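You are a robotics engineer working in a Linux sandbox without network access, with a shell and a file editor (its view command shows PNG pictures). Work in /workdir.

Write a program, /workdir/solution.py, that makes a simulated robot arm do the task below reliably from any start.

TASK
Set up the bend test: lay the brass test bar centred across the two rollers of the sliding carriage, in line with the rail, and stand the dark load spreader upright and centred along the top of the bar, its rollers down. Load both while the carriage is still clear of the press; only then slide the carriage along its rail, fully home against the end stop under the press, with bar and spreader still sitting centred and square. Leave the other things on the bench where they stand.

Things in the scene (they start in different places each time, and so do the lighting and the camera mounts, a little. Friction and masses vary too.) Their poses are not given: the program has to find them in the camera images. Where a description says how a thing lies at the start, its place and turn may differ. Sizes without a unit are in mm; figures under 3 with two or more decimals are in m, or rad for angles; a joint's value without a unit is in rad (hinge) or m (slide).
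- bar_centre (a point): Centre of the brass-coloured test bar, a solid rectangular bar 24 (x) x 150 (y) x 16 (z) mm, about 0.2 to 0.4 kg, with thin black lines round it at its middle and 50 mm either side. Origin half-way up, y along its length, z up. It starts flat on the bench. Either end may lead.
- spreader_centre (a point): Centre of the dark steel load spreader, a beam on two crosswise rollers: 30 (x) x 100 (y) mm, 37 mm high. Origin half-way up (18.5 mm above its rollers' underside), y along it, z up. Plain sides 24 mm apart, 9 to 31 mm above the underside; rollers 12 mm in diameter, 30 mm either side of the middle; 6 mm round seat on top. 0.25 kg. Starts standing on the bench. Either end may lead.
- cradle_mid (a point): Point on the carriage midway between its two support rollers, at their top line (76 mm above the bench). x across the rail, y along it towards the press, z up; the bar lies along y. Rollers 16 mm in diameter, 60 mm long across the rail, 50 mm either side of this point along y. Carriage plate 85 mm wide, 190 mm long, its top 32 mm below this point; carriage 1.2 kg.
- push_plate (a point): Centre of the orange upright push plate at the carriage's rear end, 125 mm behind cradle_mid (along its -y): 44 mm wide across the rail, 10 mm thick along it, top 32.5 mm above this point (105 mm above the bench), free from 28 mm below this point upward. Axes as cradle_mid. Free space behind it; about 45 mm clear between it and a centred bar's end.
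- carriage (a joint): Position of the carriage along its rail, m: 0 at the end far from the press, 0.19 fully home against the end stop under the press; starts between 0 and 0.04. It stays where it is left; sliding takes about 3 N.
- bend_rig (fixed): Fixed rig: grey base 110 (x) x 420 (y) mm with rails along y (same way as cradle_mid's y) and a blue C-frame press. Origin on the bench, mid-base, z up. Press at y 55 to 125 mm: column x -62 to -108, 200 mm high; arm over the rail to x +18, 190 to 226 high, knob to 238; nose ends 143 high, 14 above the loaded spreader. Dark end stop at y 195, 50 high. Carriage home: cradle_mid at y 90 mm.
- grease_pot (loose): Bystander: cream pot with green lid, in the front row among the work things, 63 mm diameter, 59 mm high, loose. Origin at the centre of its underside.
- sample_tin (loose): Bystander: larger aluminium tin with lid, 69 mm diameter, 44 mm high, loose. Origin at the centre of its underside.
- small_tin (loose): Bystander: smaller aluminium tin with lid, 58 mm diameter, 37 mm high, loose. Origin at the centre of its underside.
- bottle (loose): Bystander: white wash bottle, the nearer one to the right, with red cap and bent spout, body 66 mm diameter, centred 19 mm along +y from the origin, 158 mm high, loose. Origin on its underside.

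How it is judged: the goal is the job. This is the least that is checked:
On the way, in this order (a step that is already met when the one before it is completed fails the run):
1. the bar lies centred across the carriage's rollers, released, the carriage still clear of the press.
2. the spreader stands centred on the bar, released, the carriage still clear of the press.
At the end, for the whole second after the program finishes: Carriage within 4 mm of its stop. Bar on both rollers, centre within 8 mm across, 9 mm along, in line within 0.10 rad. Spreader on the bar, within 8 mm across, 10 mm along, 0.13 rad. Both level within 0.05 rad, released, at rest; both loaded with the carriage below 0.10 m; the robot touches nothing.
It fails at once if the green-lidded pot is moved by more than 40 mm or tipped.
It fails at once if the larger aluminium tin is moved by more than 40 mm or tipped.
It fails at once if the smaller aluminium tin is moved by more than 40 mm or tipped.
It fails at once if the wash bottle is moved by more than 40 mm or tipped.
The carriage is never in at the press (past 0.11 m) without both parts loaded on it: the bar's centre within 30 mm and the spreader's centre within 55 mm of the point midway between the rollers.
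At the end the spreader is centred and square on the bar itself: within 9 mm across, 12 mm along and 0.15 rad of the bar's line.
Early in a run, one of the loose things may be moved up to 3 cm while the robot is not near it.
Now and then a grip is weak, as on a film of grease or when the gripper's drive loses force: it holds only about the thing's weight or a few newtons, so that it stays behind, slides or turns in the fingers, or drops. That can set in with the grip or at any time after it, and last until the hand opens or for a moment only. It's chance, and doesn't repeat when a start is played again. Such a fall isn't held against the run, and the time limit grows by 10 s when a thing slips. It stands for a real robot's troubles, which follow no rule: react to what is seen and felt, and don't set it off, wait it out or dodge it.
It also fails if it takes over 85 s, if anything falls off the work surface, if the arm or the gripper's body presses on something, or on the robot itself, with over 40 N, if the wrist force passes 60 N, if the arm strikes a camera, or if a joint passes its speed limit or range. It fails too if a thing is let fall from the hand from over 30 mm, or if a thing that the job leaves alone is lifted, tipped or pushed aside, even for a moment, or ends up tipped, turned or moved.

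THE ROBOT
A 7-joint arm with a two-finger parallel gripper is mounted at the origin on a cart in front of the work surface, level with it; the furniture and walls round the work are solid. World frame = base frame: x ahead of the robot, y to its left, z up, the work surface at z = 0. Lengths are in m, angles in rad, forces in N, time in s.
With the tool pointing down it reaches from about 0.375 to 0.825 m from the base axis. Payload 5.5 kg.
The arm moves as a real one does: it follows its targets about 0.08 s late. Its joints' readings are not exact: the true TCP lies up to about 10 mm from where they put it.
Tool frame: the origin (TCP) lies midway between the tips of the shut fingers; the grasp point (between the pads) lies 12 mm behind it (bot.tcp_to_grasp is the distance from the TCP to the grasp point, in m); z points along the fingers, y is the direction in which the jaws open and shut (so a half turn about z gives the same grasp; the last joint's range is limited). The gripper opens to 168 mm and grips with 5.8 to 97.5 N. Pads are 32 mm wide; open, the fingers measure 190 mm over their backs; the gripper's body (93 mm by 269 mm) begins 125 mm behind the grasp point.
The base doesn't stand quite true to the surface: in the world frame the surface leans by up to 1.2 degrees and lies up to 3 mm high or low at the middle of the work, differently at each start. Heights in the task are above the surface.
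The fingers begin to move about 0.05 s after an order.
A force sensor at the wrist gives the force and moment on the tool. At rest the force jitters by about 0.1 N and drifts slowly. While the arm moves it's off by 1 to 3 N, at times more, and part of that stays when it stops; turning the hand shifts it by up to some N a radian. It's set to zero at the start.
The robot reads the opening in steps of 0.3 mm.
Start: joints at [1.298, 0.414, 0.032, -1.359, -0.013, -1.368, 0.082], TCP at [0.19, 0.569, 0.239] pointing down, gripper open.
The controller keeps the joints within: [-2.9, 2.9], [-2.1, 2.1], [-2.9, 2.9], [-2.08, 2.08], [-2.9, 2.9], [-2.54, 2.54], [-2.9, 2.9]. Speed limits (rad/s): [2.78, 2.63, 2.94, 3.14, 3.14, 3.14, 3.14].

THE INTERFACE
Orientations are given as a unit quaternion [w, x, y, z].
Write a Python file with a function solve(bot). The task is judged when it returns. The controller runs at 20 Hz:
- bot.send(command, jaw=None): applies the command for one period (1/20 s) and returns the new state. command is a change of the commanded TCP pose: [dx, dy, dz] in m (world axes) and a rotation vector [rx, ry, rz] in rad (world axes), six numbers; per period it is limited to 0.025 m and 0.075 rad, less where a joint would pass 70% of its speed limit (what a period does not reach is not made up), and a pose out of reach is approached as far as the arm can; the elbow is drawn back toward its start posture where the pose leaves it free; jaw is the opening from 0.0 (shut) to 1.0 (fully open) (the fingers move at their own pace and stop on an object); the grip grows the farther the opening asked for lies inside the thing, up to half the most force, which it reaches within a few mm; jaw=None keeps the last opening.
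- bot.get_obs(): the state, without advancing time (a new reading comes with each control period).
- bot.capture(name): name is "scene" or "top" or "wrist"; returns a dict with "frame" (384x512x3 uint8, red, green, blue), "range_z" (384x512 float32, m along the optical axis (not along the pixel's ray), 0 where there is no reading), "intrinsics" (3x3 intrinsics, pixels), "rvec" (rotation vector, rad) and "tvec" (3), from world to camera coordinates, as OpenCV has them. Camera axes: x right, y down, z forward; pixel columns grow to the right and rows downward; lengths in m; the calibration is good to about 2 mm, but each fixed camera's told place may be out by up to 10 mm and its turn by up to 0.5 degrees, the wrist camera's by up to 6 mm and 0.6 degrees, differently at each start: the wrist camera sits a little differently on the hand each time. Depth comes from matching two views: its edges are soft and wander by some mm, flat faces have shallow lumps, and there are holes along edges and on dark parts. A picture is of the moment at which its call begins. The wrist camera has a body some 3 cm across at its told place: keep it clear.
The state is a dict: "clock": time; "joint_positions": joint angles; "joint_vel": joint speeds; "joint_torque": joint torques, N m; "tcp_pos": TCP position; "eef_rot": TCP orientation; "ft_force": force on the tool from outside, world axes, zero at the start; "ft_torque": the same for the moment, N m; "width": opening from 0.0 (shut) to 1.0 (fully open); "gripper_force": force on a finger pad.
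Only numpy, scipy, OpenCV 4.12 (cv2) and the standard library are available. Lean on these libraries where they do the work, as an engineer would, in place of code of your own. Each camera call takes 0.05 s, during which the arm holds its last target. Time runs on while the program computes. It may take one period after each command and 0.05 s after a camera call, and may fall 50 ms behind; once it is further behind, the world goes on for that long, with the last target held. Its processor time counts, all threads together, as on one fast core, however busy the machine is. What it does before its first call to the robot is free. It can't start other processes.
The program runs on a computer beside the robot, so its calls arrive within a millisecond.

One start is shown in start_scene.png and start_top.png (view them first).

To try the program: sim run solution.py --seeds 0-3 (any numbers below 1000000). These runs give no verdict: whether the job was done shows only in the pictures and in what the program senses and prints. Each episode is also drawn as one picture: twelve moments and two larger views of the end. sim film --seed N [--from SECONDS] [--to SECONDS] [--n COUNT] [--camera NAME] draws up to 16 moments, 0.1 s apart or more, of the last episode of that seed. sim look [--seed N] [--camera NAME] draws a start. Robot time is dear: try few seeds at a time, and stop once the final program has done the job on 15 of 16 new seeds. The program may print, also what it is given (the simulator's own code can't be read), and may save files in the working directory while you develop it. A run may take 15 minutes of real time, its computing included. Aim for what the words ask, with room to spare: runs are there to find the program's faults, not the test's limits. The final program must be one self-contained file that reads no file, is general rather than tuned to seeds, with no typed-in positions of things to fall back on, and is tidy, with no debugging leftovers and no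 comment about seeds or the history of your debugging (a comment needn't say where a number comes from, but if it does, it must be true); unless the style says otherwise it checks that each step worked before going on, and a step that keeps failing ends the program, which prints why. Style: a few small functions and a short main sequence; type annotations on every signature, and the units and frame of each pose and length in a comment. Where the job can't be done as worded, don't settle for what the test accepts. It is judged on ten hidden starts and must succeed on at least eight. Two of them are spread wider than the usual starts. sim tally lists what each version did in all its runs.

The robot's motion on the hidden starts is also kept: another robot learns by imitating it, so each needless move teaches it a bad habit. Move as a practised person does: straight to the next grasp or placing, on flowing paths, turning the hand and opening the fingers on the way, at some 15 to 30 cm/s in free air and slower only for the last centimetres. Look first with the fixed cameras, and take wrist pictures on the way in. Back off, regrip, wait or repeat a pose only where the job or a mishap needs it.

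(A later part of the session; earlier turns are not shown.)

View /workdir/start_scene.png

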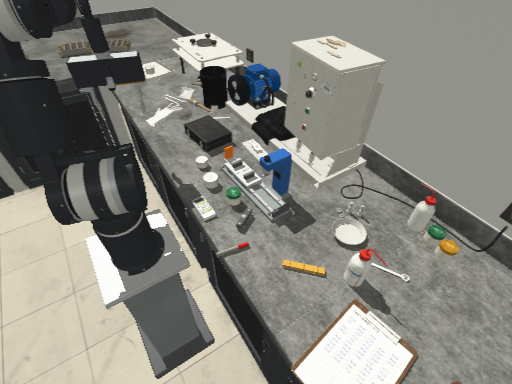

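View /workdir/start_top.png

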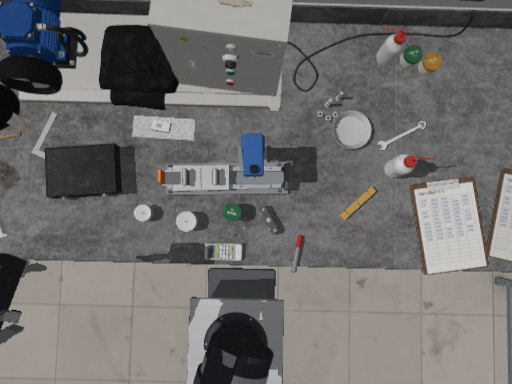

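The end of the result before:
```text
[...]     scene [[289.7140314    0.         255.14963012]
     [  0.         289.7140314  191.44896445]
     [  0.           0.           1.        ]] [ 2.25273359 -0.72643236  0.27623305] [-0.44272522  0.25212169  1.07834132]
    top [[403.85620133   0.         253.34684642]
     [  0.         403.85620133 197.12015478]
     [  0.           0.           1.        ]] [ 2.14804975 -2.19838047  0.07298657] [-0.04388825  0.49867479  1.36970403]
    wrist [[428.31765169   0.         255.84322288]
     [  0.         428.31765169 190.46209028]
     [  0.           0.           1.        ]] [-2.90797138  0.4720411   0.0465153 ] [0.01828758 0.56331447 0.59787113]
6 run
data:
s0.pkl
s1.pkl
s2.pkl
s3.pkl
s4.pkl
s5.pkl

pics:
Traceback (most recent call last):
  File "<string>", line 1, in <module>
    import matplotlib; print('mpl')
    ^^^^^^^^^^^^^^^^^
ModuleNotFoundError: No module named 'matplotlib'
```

```bash
cd /workdir; cat > viz.py <<'E'
import numpy as np, pickle, cv2
def cloud(c):
    K=c['intrinsics'];z=c['range_z'];v,u=np.indices(z.shape)
    p=np.dstack([(u-K[0,2])/K[0,0]*z,(v-K[1,2])/K[1,1]*z,z]);R=cv2.Rodrigues(np.array(c['rvec'],float))[0]
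    return (p-np.ravel(c['tvec']))@R
if __name__=="__main__":
  rows=[]
  for k in range(6):
    d=pickle.load(open(f'data/s{k}.pkl','rb'));c=d['top'];P=cloud(c)
    h=cv2.applyColorMap(np.clip((P[...,2]+.02)/.14*255,0,255).astype(np.uint8),cv2.COLORMAP_TURBO);h[c['range_z']==0]=0
    s=np.s_[110:280,110:440]
    rows.append(cv2.resize(np.hstack([c['frame'][...,::-1][s],h[s]]),None,fx=2.5,fy=2.5,interpolation=cv2.INTER_CUBIC))
  cv2.imwrite('a.png',np.vstack(rows[:3]));cv2.imwrite('b.png',np.vstack(rows[3:]))
  d=pickle.load(open(f'data/s0.pkl','rb'))
  cv2.imwrite('c.png',np.hstack([cv2.resize(d['wrist']['frame'][...,::-1],None,fx=2,fy=2),cv2.resize(d['scene']['frame'][120:312,170:380,::-1],None,fx=4,fy=4,interpolation=cv2.INTER_CUBIC)]))
  from scipy.spatial.transform import Rotation as Ro
  o=d['obs'];Rt=Ro.from_quat(o['eef_rot'],scalar_first=True).as_matrix()
  for n in('scene','top','wrist'):
    c=d[n];R=cv2.Rodrigues(c['rvec'])[0];C=-R.T@c['tvec'];print(n,C)
  print(Rt);print(Rt.T@(C-o['tcp_pos']));print(Rt.T@R.T)
E
python3 viz.py
```

View /workdir/a.png

View /workdir/b.png

View /workdir/c.png

```text
scene [ 0.01375076 -0.75242983  0.93422073]
top [ 0.38229349 -0.06406619  1.4026714 ]
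wrist [0.19443318 0.64121237 0.47556263]
[[ 3.16215706e-01  9.48687269e-01 -3.05807280e-04]
 [ 9.48686867e-01 -3.16215854e-01 -8.73575154e-04]
 [-9.25450737e-04 -1.38771662e-05 -9.99999572e-01]]
[ 0.06982725 -0.01829581 -0.23762617]
[[-1.09863135e-04 -9.80699088e-01 -1.95523108e-01]
 [ 9.99999967e-01 -1.52732719e-04  2.04178972e-04]
 [-2.30100908e-04 -1.95523079e-01  9.80699073e-01]]
```

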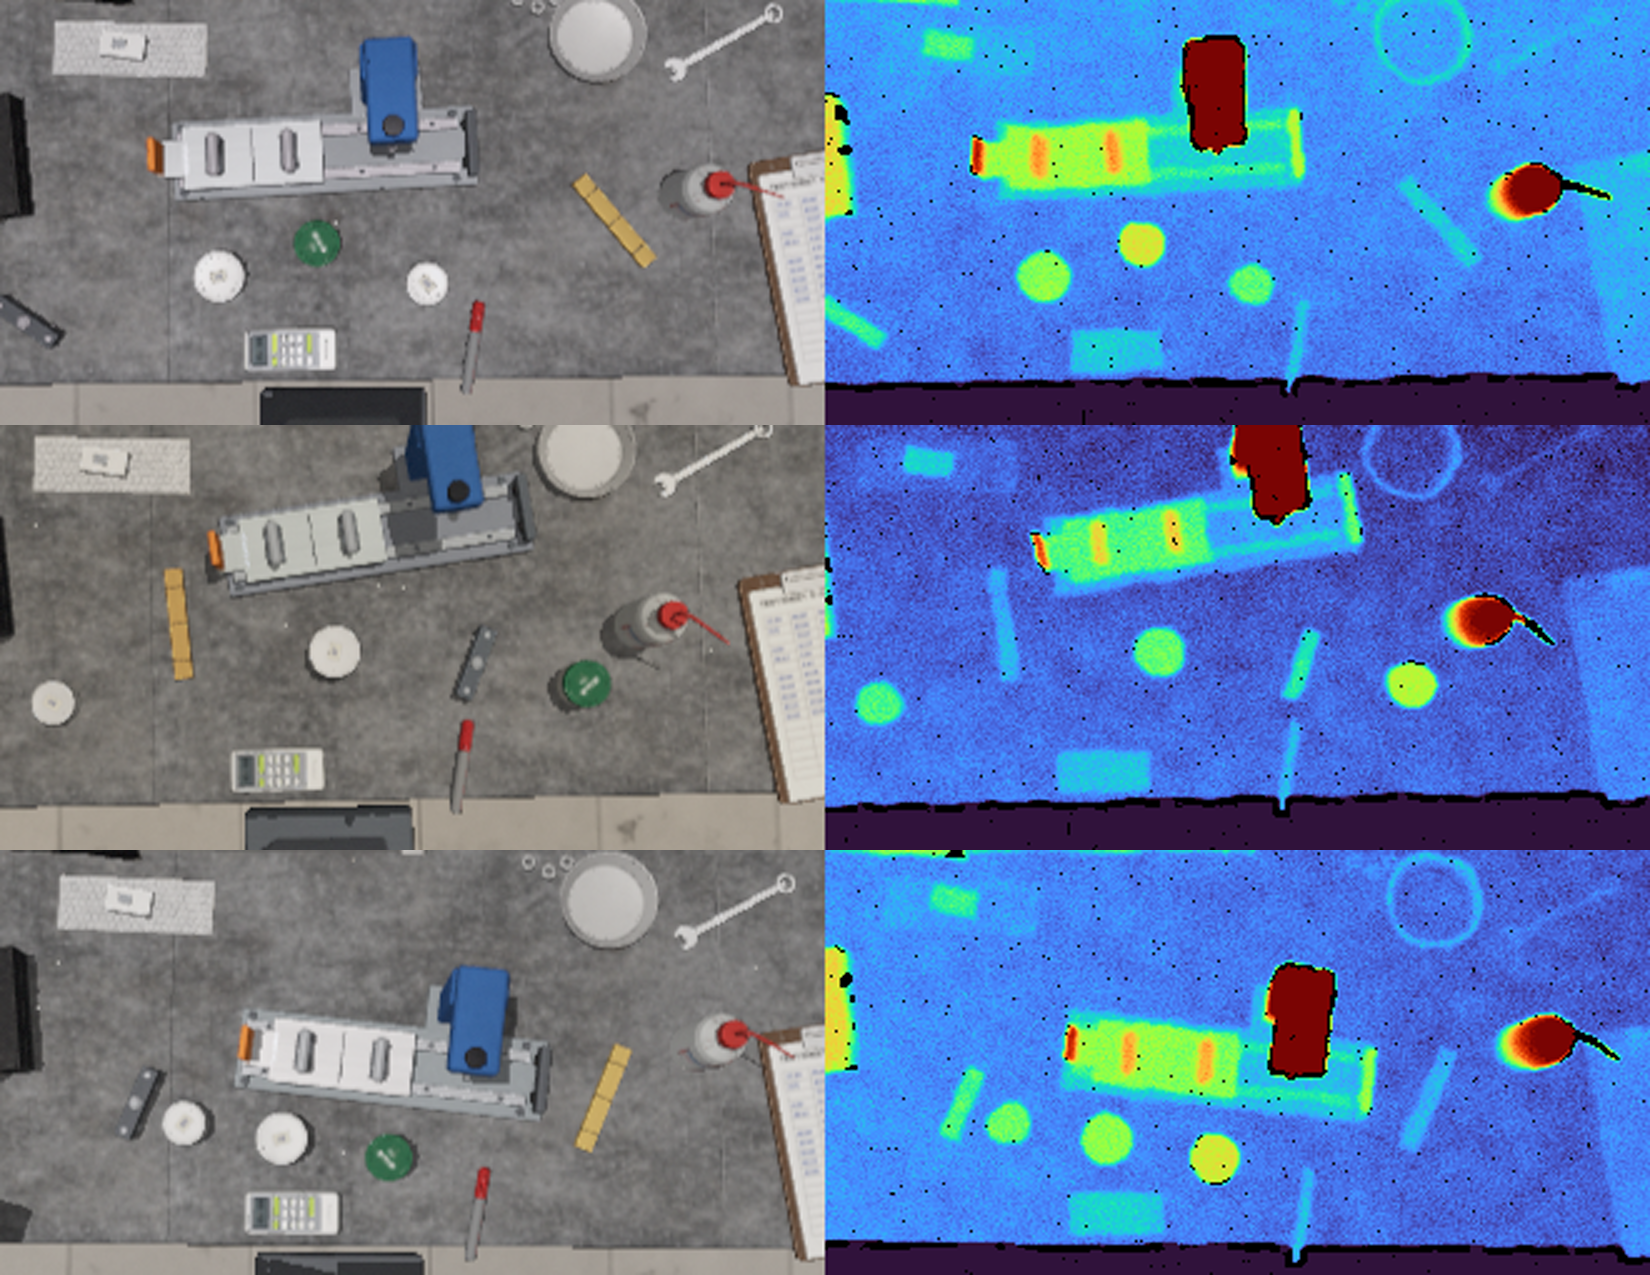

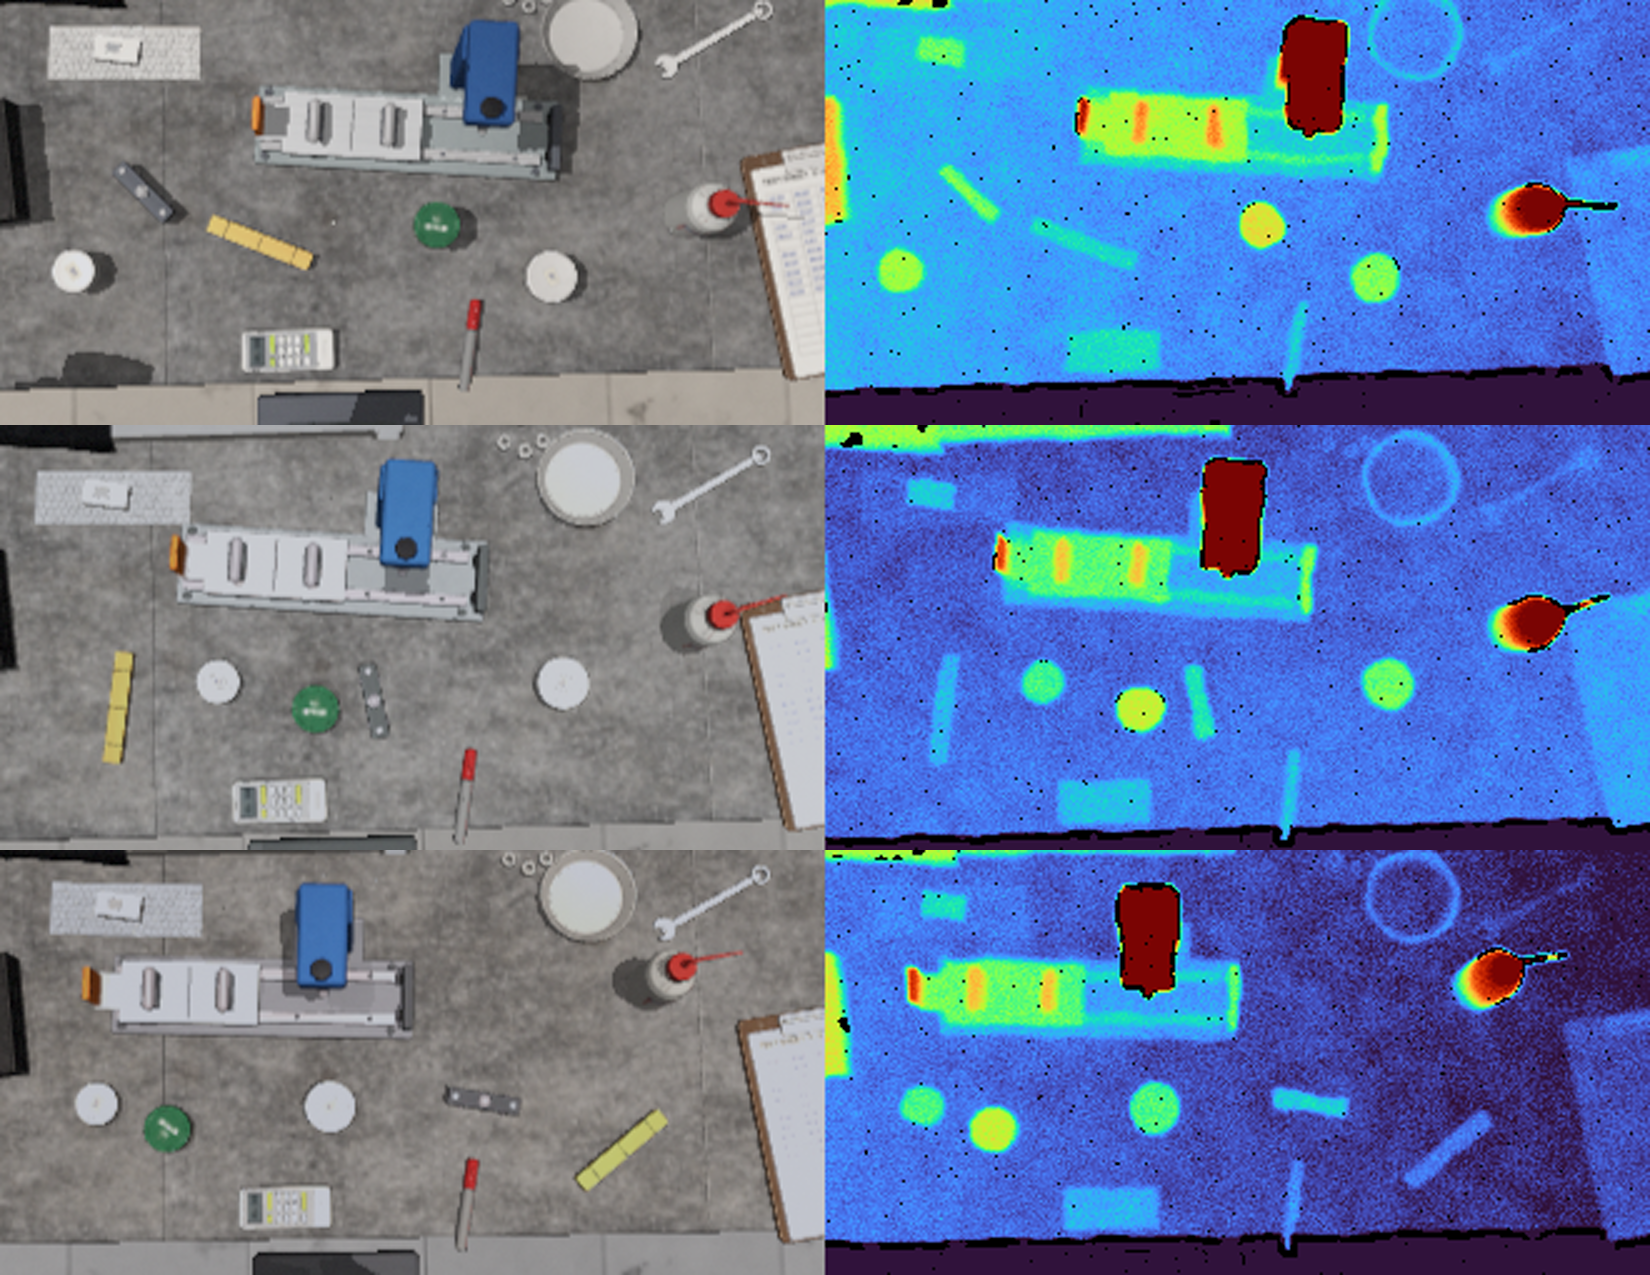

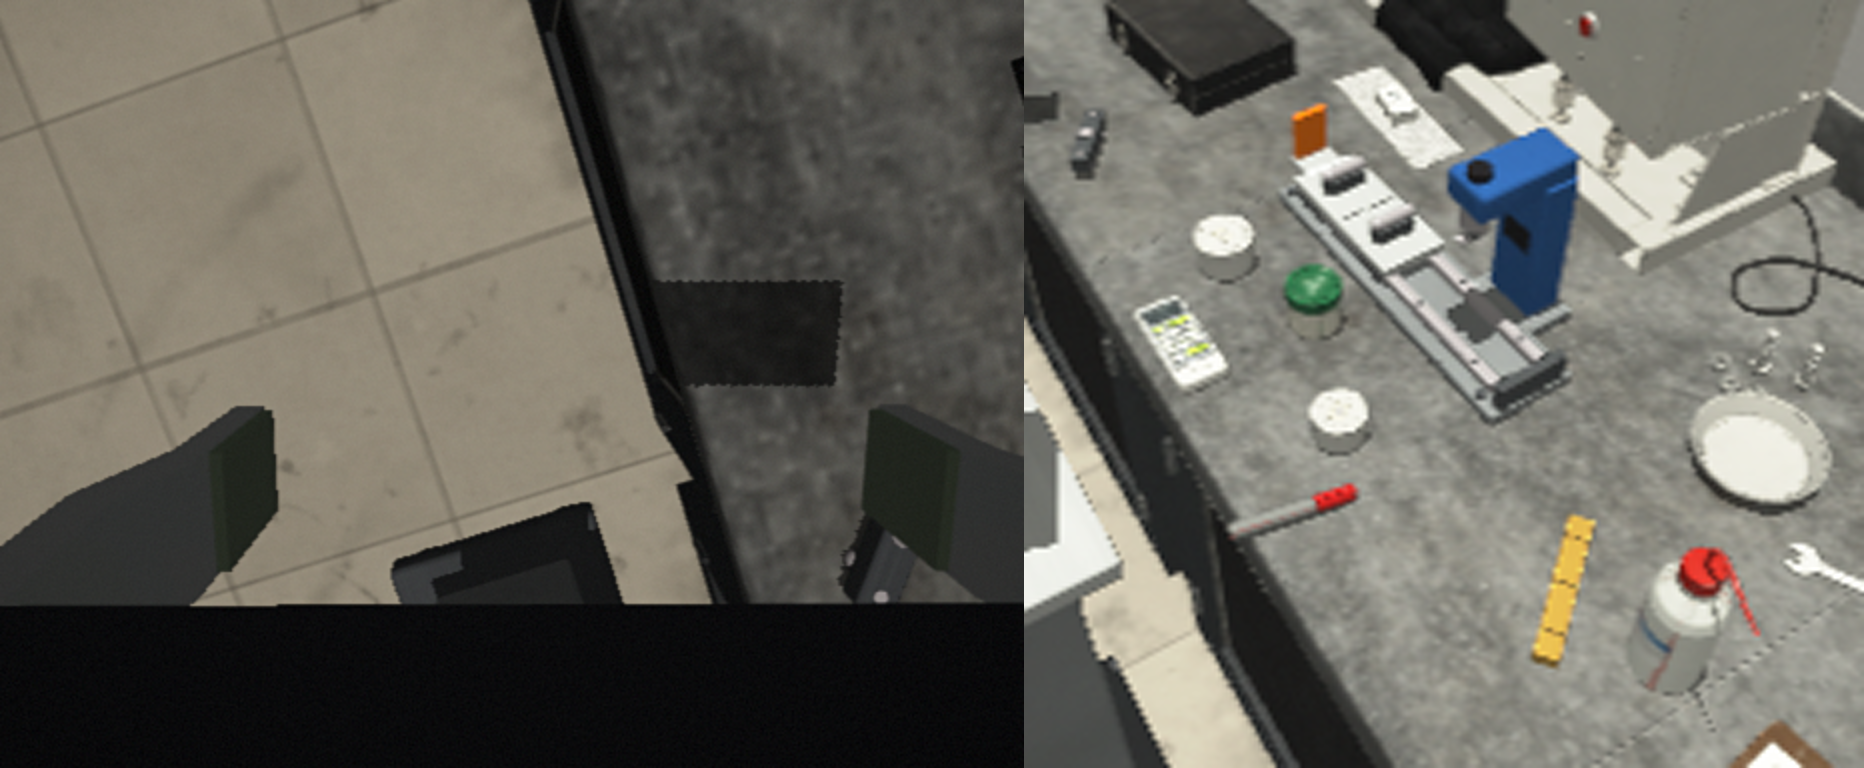

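```bash
cd /workdir; cat > explore.py <<'E'
import numpy as np, pickle, cv2, os
from scipy.spatial.transform import Rotation as Ro
def cloud(c):
    K=c['intrinsics'];z=c['range_z'];v,u=np.indices(z.shape)
    p=np.dstack([(u-K[0,2])/K[0,0]*z,(v-K[1,2])/K[1,1]*z,z]);R=cv2.Rodrigues(np.array(c['rvec'],float))[0]
    return (p-np.ravel(c['tvec']))@R
def detect(c):
    P=cloud(c);ok=(c['range_z']>0)&(P[...,0]>.3)&(P[...,0]<.9)&(abs(P[...,1])<.6)
    Q=P[ok&(abs(P[...,2])<.04)][::5];A=np.c_[Q[:,:2],np.ones(len(Q))];k=np.ones(len(Q),bool)
    for t in(.012,.006,.004,.003):
        w=np.linalg.lstsq(A[k],Q[k,2],rcond=None)[0];k=abs(A@w-Q[:,2])<t
    H=P[...,2]-P[...,:2]@w[:2]-w[2];hsv=cv2.cvtColor(c['frame'],cv2.COLOR_RGB2HSV)
    out={'w':w}
    def best(m,L,W):
        n,l=cv2.connectedComponents(m.astype(np.uint8));r=[]
        for i in range(1,n):
            p=P[l==i][:,:2]
            if len(p)<30: continue
            e,V=np.linalg.eigh(np.cov(p.T));s=np.sqrt(12*e)
            r.append((abs(s[1]-L)+abs(s[0]-W),p.mean(0),np.arctan2(V[1,1],V[0,1]),s))
        return min(r,key=lambda x:x[0])
    out['bar']=best(ok&(H>.008)&(H<.025),.15,.024)
    out['spr']=best(ok&(H>.02)&(H<.05),.1,.024)
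    out['car']=best(ok&(H>.036)&(H<.09),.2,.085)
    return out
def solve(bot):
    log=[];shots=[]
    def cap(n,tag):
        o=bot.get_obs();c=bot.capture(n);shots.append((tag,o,c));return c
    d=detect(cap('top','top'));cap('wrist','start');print(d)
    o=bot.get_obs();cur=np.r_[o['tcp_pos'],1.249]
    def go(p,T,jaw=None,mid=None):
        nonlocal cur
        p=np.array(p);n=int(T*20);s=np.linspace(0,1,n+1);s=s**3*(10-15*s+6*s*s);a=cur.copy()
        for i in range(n):
            dd=(p-a)*(s[i+1]-s[i]);o=bot.send([*dd[:3],0,0,dd[3]],jaw);cur=cur+dd;log.append((cur.copy(),o))
            if mid and i==int(n*.7): cap('wrist',mid+'_mv')
        for i in range(6): log.append((cur.copy(),bot.send([0]*6)))
    for nm,h,jaw in(('bar',.2,.3),('spr',.2,.3),('car',.26,0)):
        _,p,a,_=d[nm];a=(a+np.pi/2)%np.pi-np.pi/2
        if nm=='car': a=a%np.pi
        go([*p,.26,a],3,jaw,nm);cap('wrist',nm+'_hi')
        go([*p,.12 if nm!='car' else .17,a],1.2,mid=nm+'2');cap('wrist',nm+'_lo');cap('top',nm+'_top');cap('scene',nm+'_scene')
        go([*p,.26,a],1.)
    pickle.dump((log,shots),open(f'data/e{len([f for f in os.listdir("data") if f[0]=="e"])}.pkl','wb'))
if __name__=="__main__":
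    for k in range(6): print(detect(pickle.load(open(f'data/s{k}.pkl','rb'))['top']))
E
python3 explore.py; sim run explore.py --seeds 2-3
```

```text
{'w': array([ 0.01697062, -0.00081429, -0.00452409]), 'bar': (np.float64(0.0042581348456378135), array([ 0.47646287, -0.40782317]), np.float64(-2.4420216305646756), array([0.02726937, 0.15098877])), 'spr': (np.float64(0.0019934592302314202), array([0.35255445, 0.39802292]), np.float64(0.9973310170683645), array([0.02294439, 0.09906215])), 'car': (np.float64(0.022832102498023185), array([0.57142261, 0.09764974]), np.float64(1.602324684552317), array([0.07976339, 0.21759549]))}
{'w': array([-0.01757203,  0.00534365,  0.00464815]), 'bar': (np.float64(0.006764258494444387), array([0.50026687, 0.19258042]), np.float64(-3.009906675632871), array([0.02531332, 0.15545094])), 'spr': (np.float64(0.011462030311894075), array([ 0.44089505, -0.20891045]), np.float64(2.792145007626127), array([0.02115784, 0.09138013])), 'car': (np.float64(0.018611418288459816), array([0.60774366, 0.01891641]), np.float64(1.7008169472360737), array([0.07924699, 0.21285841]))}
{'w': array([-0.00141921,  0.01181804,  0.00280376]), 'bar': (np.float64(0.007613829211372748), array([ 0.46573707, -0.36986718]), np.float64(2.714980337025997), array([0.0259979 , 0.14438408])), 'spr': (np.float64(0.002030631474236929), array([0.46173575, 0.26039559]), np.float64(2.736361910748872), array([0.02476042, 0.09872979])), 'car': (np.float64(0.018802315148059606), array([ 0.52358804, -0.00458577]), np.float64(1.445453696589394), array([0.0812857 , 0.21508801]))}
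{'w': array([0.00621646, 0.01700798, 0.00422936]), 'bar': (np.float64(0.0038783241561625506), array([0.46471261, 0.08785818]), np.float64(1.1727870283312036), array([0.02451033, 0.153368  ])), 'spr': (np.float64(0.006581585327697495), array([0.53778902, 0.24184915]), np.float64(-2.3577423826894472), array([0.01928055, 0.09813786])), 'car': (np.float64(0.02091658470294984), array([ 0.61916184, -0.03356031]), np.float64(1.464706703528987), array([0.07932396, 0.21524054]))}
{'w': array([-0.01502729, -0.00233171,  0.00497066]), 'bar': (np.float64(0.008669881965583808), array([0.43376249, 0.2668844 ]), np.float64(2.9943607638947207), array([0.02620636, 0.14353647])), 'spr': (np.float64(0.004451931552162447), array([ 0.4295675 , -0.07648472]), np.float64(-2.9951572866441847), array([0.02217347, 0.0973746 ])), 'car': (np.float64(0.0218325740844965), array([0.61736205, 0.06308894]), np.float64(1.4709029496779276), array([0.07882443, 0.215657  ]))}
{'w': array([ 0.00019909,  0.0178094 , -0.00649878]), 'bar': (np.float64(0.005177773507873261), array([ 0.37900502, -0.41801913]), np.float64(2.2442854516222246), array([0.02562157, 0.1464438 ])), 'spr': (np.float64(0.00130434165547599), array([ 0.44717883, -0.22591549]), np.float64(1.3935973318054409), array([0.02370509, 0.10100943])), 'car': (np.float64(0.02302820549389588), array([0.60495696, 0.1883345 ]), np.float64(1.5213180072827397), array([0.08056932, 0.21859753]))}
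seed 2: ran (20.6 s)
  peaks (forces smoothed over 0.04 s; joint_speed as a share of its limit): {'wrist_N': 3.44, 'joint_speed': 0.23}
  printed:
    {'w': array([0.00616253, 0.0168089 , 0.00423736]), 'bar': (np.float64(0.006564322373895693), array([0.46428929, 0.08625444]), np.float64(1.1774113329846374), array([0.0280702 , 0.14750588])), 'spr': (np.float64(0.006601004179142507), array([0.538567  , 0.24235615]), np.float64(-2.359776967392054), array([0.01914348, 0.10174448])), 'car': (np.float64(0.020959853703939546), array([ 0.61955967, -0.03305777]), np.float64(1.4737901468335606), array([0.07839447, 0.21435432]))}
seed 3: ran (20.68 s, 0.08 s of it while the program computed)
  peaks (forces smoothed over 0.04 s; joint_speed as a share of its limit): {'wrist_N': 6.71, 'joint_speed': 0.57}
  printed:
    {'w': array([ 0.01730077, -0.00064731, -0.00457286]), 'bar': (np.float64(0.0052043650211409595), array([ 0.47897144, -0.40531833]), np.float64(-2.4729903774469517), array([0.02641861, 0.15278575])), 'spr': (np.float64(0.004258216899043078), array([0.35225065, 0.39896001]), np.float64(0.9808537229825363), array([0.02214849, 0.10240671])), 'car': (np.float64(0.01974075657985233), array([0.57187441, 0.09921138]), np.float64(1.5943504910575395), array([0.08055394, 0.21529469]))}
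seed 2 drawn, picture: /workdir/pics/film_8_2.png
seed 3 drawn, picture: /workdir/pics/film_8_3.png
2 run
```

```bash
cd /workdir; cat > v2.py <<'E'
import numpy as np, pickle, cv2
from viz import cloud
from scipy.spatial.transform import Rotation as Ro
np.set_printoptions(precision=4,suppress=True,linewidth=160)
for k in range(2):
    log,shots=pickle.load(open(f'data/e{k}.pkl','rb'))
    S={t:(o,c) for t,o,c in shots};rows=[]
    for nm in('bar','spr','car'):
        r=[]
        for t in('_hi','_lo'):
            c=S[nm+t][1];P=cloud(c);h=cv2.applyColorMap(np.clip((P[...,2]+.02)/.14*255,0,255).astype(np.uint8),cv2.COLORMAP_TURBO);h[c['range_z']==0]=0
            r+=[c['frame'][...,::-1],h]
        rows.append(np.hstack(r))
    cv2.imwrite(f'w{k}.png',np.vstack(rows))
    for i in list(range(0,66,5))+[65,91,117,183,209,301,327]:
        c,o=log[i];print(i,round(o['clock'],2),(o['tcp_pos']-c[:3])*1e3,o['ft_force'],round(o['width'],3),o['joint_positions'])
    for t,o,c in shots:
        if c['intrinsics'][0,0]>420:
            Rt=Ro.from_quat(o['eef_rot'],scalar_first=True).as_matrix();R=cv2.Rodrigues(c['rvec'])[0];C=-R.T@c['tvec'];print(t,Rt.T@(C-o['tcp_pos']),Ro.from_matrix(Rt.T@R.T).as_rotvec())
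E
python3 v2.py
```

View /workdir/w0.png

View /workdir/pics/film_8_3.png

```text
0 0.23 [-0.0142  0.0465 -0.0002] [ 0.0271 -0.0456 -0.0267] 1.001 [ 1.2985  0.4146  0.0321 -1.3598 -0.0131 -1.3684  0.0815]
5 0.48 [-2.4778  6.3742 -0.0516] [0.0557 0.2805 0.2193] 0.73 [ 1.2985  0.4113  0.0313 -1.3643 -0.0131 -1.3677  0.0797]
10 0.73 [-5.0849 14.3549 -0.516 ] [-0.585   1.8503 -0.1152] 0.404 [ 1.29    0.3667  0.005  -1.4298 -0.0022 -1.3468  0.0619]
15 0.98 [-8.3526 25.4426 -0.5115] [ 0.0132  2.0062 -0.6671] 0.3 [ 1.2656  0.2732 -0.0506 -1.5573  0.0136 -1.3132  0.0169]
20 1.23 [-11.5627  35.2027  -0.3172] [-1.0771  1.7714  0.6898] 0.3 [ 1.2137  0.1401 -0.1427 -1.7184  0.0203 -1.286  -0.0712]
25 1.48 [-17.3666  54.804    0.0666] [ 0.8823 -0.3033 -1.235 ] 0.3 [ 1.1201  0.0137 -0.2666 -1.8424  0.0083 -1.2823 -0.2067]
30 1.73 [-24.3322  88.0017  -0.2646] [ 3.8443 -0.5977  3.2578] 0.3 [ 0.9873 -0.0445 -0.4175 -1.8828 -0.0119 -1.289  -0.3976]
35 1.98 [-34.1755 113.7771  -0.9445] [ 1.0811 -0.5111  0.5908] 0.3 [ 0.7944  0.0044 -0.5888 -1.8368  0.0118 -1.2915 -0.6813]
40 2.23 [-36.0022 121.1988  -1.1995] [ 1.2443 -1.3404  0.7244] 0.3 [ 0.4659  0.1719 -0.6748 -1.7054  0.1169 -1.2956 -1.0315]
45 2.53 [-36.9573 108.2101  -1.8266] [-1.5768  2.2272  0.605 ] 0.3 [ 0.1159  0.3277 -0.6336 -1.5443  0.1987 -1.3316 -1.2642]
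50 2.78 [-32.4447  94.3808  -0.5727] [ 0.2492 -2.531  -0.4095] 0.3 [-0.1002  0.419  -0.5597 -1.4114  0.2211 -1.3674 -1.3452]
55 3.03 [-28.5874  87.2853  -0.4464] [-0.156  -1.4425 -0.5225] 0.3 [-0.2015  0.4525 -0.5003 -1.3485  0.2179 -1.3877 -1.3601]
60 3.28 [-25.2176  86.4526  -2.2353] [ 0.4095 -0.1965 -0.761 ] 0.3 [-0.2349  0.4531 -0.4523 -1.3388  0.1956 -1.3933 -1.351 ]
65 3.53 [-24.7858  86.9358  -0.824 ] [-0.2027  0.0978 -0.1022] 0.3 [-0.2561  0.4382 -0.4139 -1.3453  0.1744 -1.3933 -1.3361]
65 3.53 [-24.7858  86.9358  -0.824 ] [-0.2027  0.0978 -0.1022] 0.3 [-0.2561  0.4382 -0.4139 -1.3453  0.1744 -1.3933 -1.3361]
91 4.93 [-25.4785  87.0677  -2.6904] [ 0.0165 -0.1024 -0.243 ] 0.3 [-0.3472  0.499  -0.2655 -1.5903  0.1444 -1.0736 -1.3199]
117 6.38 [-25.1241  86.1432  -1.2995] [ 0.0396 -0.0082 -0.3706] 0.3 [-0.4129  0.3605 -0.1715 -1.4065  0.0616 -1.3785 -1.2537]
183 9.73 [-23.7558  83.7162  -0.8704] [ 0.0552 -0.3201  0.0416] 0.3 [ 0.7801  0.3068  0.3648 -1.4608 -0.1133 -1.3934  0.17  ]
209 11.13 [-24.9333  84.8081   1.7501] [ 0.2724  0.0676 -1.504 ] 0.3 [ 0.9063  0.4294  0.1963 -1.6292 -0.0921 -1.0918  0.1465]
301 15.93 [-25.8305  85.1987  -1.529 ] [-0.0414 -0.193   0.0111] 0.002 [ 0.3993  0.363  -0.0004 -1.3859  0.0015 -1.3925 -1.1931]
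327 17.33 [-26.4175  83.2676   0.9405] [-1.1028 -0.9119 -1.3718] 0.002 [ 0.404   0.411  -0.0086 -1.5138  0.0029 -1.2216 -1.1989]
start [ 0.0698 -0.0183 -0.2376] [-0.1547 -0.1543  1.5654]
bar_mv [ 0.0698 -0.0183 -0.2376] [-0.1547 -0.1543  1.5654]
bar_hi [ 0.0698 -0.0183 -0.2376] [-0.1547 -0.1543  1.5654]
bar2_mv [ 0.0698 -0.0183 -0.2376] [-0.1547 -0.1543  1.5654]
bar_lo [ 0.0698 -0.0183 -0.2376] [-0.1547 -0.1543  1.5654]
spr_mv [ 0.0698 -0.0183 -0.2376] [-0.1547 -0.1543  1.5654]
spr_hi [ 0.0698 -0.0183 -0.2376] [-0.1547 -0.1543  1.5654]
spr2_mv [ 0.0698 -0.0183 -0.2376] [-0.1547 -0.1543  1.5654]
spr_lo [ 0.0698 -0.0183 -0.2376] [-0.1547 -0.1543  1.5654]
car_mv [ 0.0698 -0.0183 -0.2376] [-0.1547 -0.1543  1.5654]
car_hi [ 0.0698 -0.0183 -0.2376] [-0.1547 -0.1543  1.5654]
car2_mv [ 0.0698 -0.0183 -0.2376] [-0.1547 -0.1543  1.5654]
car_lo [ 0.0698 -0.0183 -0.2376] [-0.1547 -0.1544  1.5654]
0 0.15 [-0.0123  0.0191  0.0004] [-0.053   0.0186 -0.0082] 1.001 [ 1.2985  0.4146  0.0321 -1.3598 -0.0131 -1.3684  0.0815]
5 0.4 [-2.3173  4.1904  1.1985] [-0.3191  0.7479 -0.1758] 0.73 [ 1.2985  0.412   0.0322 -1.3601 -0.0131 -1.3684  0.0792]
10 0.65 [-4.706   7.552   0.3704] [-0.9466  1.4204 -0.1136] 0.404 [ 1.2876  0.3924  0.0201 -1.3897 -0.0084 -1.36    0.0583]
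15 0.9 [-6.7947 12.1568  0.0661] [ 0.5004 -0.3562  0.4299] 0.3 [ 1.2591  0.3493 -0.0071 -1.4496  0.0023 -1.3428  0.0089]
20 1.15 [-9.4498 16.6702  0.0705] [-0.6103 -0.2812  1.5604] 0.3 [ 1.2113  0.2885 -0.0495 -1.5294  0.0143 -1.3239 -0.0749]
25 1.4 [-11.4838  19.7998   0.2222] [ 1.0343 -1.3283 -2.0156] 0.3 [ 1.1394  0.2237 -0.1056 -1.6081  0.0242 -1.3102 -0.1957]
30 1.65 [-12.2273  20.7525   0.4846] [-0.3862  0.3089 -0.3135] 0.3 [ 1.0412  0.1733 -0.1709 -1.6636  0.0307 -1.3057 -0.3498]
35 1.9 [-10.4653  20.1274   0.7145] [-0.7312 -0.9489  2.2095] 0.3 [ 0.9206  0.1519 -0.235  -1.683   0.0372 -1.3057 -0.5239]
40 2.15 [-9.334  15.513   0.6986] [-0.1881 -0.7643 -0.5395] 0.3 [ 0.7903  0.1558 -0.284  -1.6749  0.0471 -1.3093 -0.6931]
45 2.45 [-7.2263 11.9511  0.5464] [-1.3254  1.2919 -0.4386] 0.3 [ 0.673   0.1815 -0.3076 -1.6436  0.059  -1.3193 -0.83  ]
50 2.7 [-3.4171  4.8526  0.7972] [-0.126  -0.743  -0.3427] 0.3 [ 0.5831  0.2041 -0.3125 -1.6151  0.0655 -1.3267 -0.9153]
55 2.95 [-0.8185  0.234   0.7591] [ 0.1073 -0.7182  0.0842] 0.3 [ 0.5335  0.2171 -0.3033 -1.5982  0.0665 -1.3342 -0.9522]
60 3.2 [ 0.116   1.6884 -0.1168] [-0.1992 -0.24    0.1311] 0.3 [ 0.5137  0.2181 -0.2837 -1.5968  0.0647 -1.3361 -0.9568]
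65 3.45 [1.5473 1.3506 0.6795] [-0.0464  0.0539  0.1584] 0.3 [ 0.5002  0.2142 -0.2667 -1.5978  0.0579 -1.3362 -0.9533]
65 3.45 [1.5473 1.3506 0.6795] [-0.0464  0.0539  0.1584] 0.3 [ 0.5002  0.2142 -0.2667 -1.5978  0.0579 -1.3362 -0.9533]
91 4.85 [-0.1144  0.1318  0.2093] [0.3393 0.0981 0.0071] 0.3 [ 0.4475  0.3219 -0.2112 -1.8281  0.0787 -1.0006 -0.9734]
117 6.3 [0.2822 0.3539 0.6609] [ 0.2517 -0.1845 -0.3848] 0.3 [ 0.4217  0.1853 -0.1718 -1.6235  0.0329 -1.334  -0.9323]
183 9.65 [-0.5412  2.1063  0.4853] [ 0.0219 -0.2923  0.1413] 0.3 [ 0.5105  0.3977 -0.0172 -1.3329  0.0068 -1.4109 -0.2915]
209 11.05 [ 0.5877 -0.4334  3.898 ] [-0.2122  0.1875  0.0099] 0.3 [ 0.5103  0.4876 -0.0225 -1.544   0.0112 -1.1097 -0.2955]
301 15.85 [-0.1561  0.7412  0.4813] [-0.1511  0.0916  0.1894] 0.002 [-0.0203  0.4442  0.0579 -1.2588 -0.025  -1.4394 -1.4373]
327 17.25 [-1.5115 -0.5136  2.9001] [-0.9674  0.4599 -1.0551] 0.002 [-0.011   0.4866  0.0397 -1.3893 -0.02   -1.2706 -1.4434]
start [ 0.0698 -0.0183 -0.2376] [-0.1547 -0.1543  1.5654]
bar_mv [ 0.0698 -0.0183 -0.2376] [-0.1547 -0.1543  1.5654]
bar_hi [ 0.0698 -0.0183 -0.2376] [-0.1547 -0.1544  1.5654]
bar2_mv [ 0.0698 -0.0183 -0.2376] [-0.1547 -0.1543  1.5654]
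bar_lo [ 0.0698 -0.0183 -0.2376] [-0.1547 -0.1544  1.5654]
spr_mv [ 0.0698 -0.0183 -0.2376] [-0.1547 -0.1543  1.5654]
spr_hi [ 0.0698 -0.0183 -0.2376] [-0.1547 -0.1543  1.5654]
spr2_mv [ 0.0698 -0.0183 -0.2376] [-0.1547 -0.1543  1.5654]
spr_lo [ 0.0698 -0.0183 -0.2376] [-0.1547 -0.1544  1.5654]
car_mv [ 0.0698 -0.0183 -0.2376] [-0.1547 -0.1544  1.5654]
car_hi [ 0.0698 -0.0183 -0.2376] [-0.1547 -0.1543  1.5654]
car2_mv [ 0.0698 -0.0183 -0.2376] [-0.1547 -0.1543  1.5654]
car_lo [ 0.0698 -0.0183 -0.2376] [-0.1547 -0.1544  1.5654]
```

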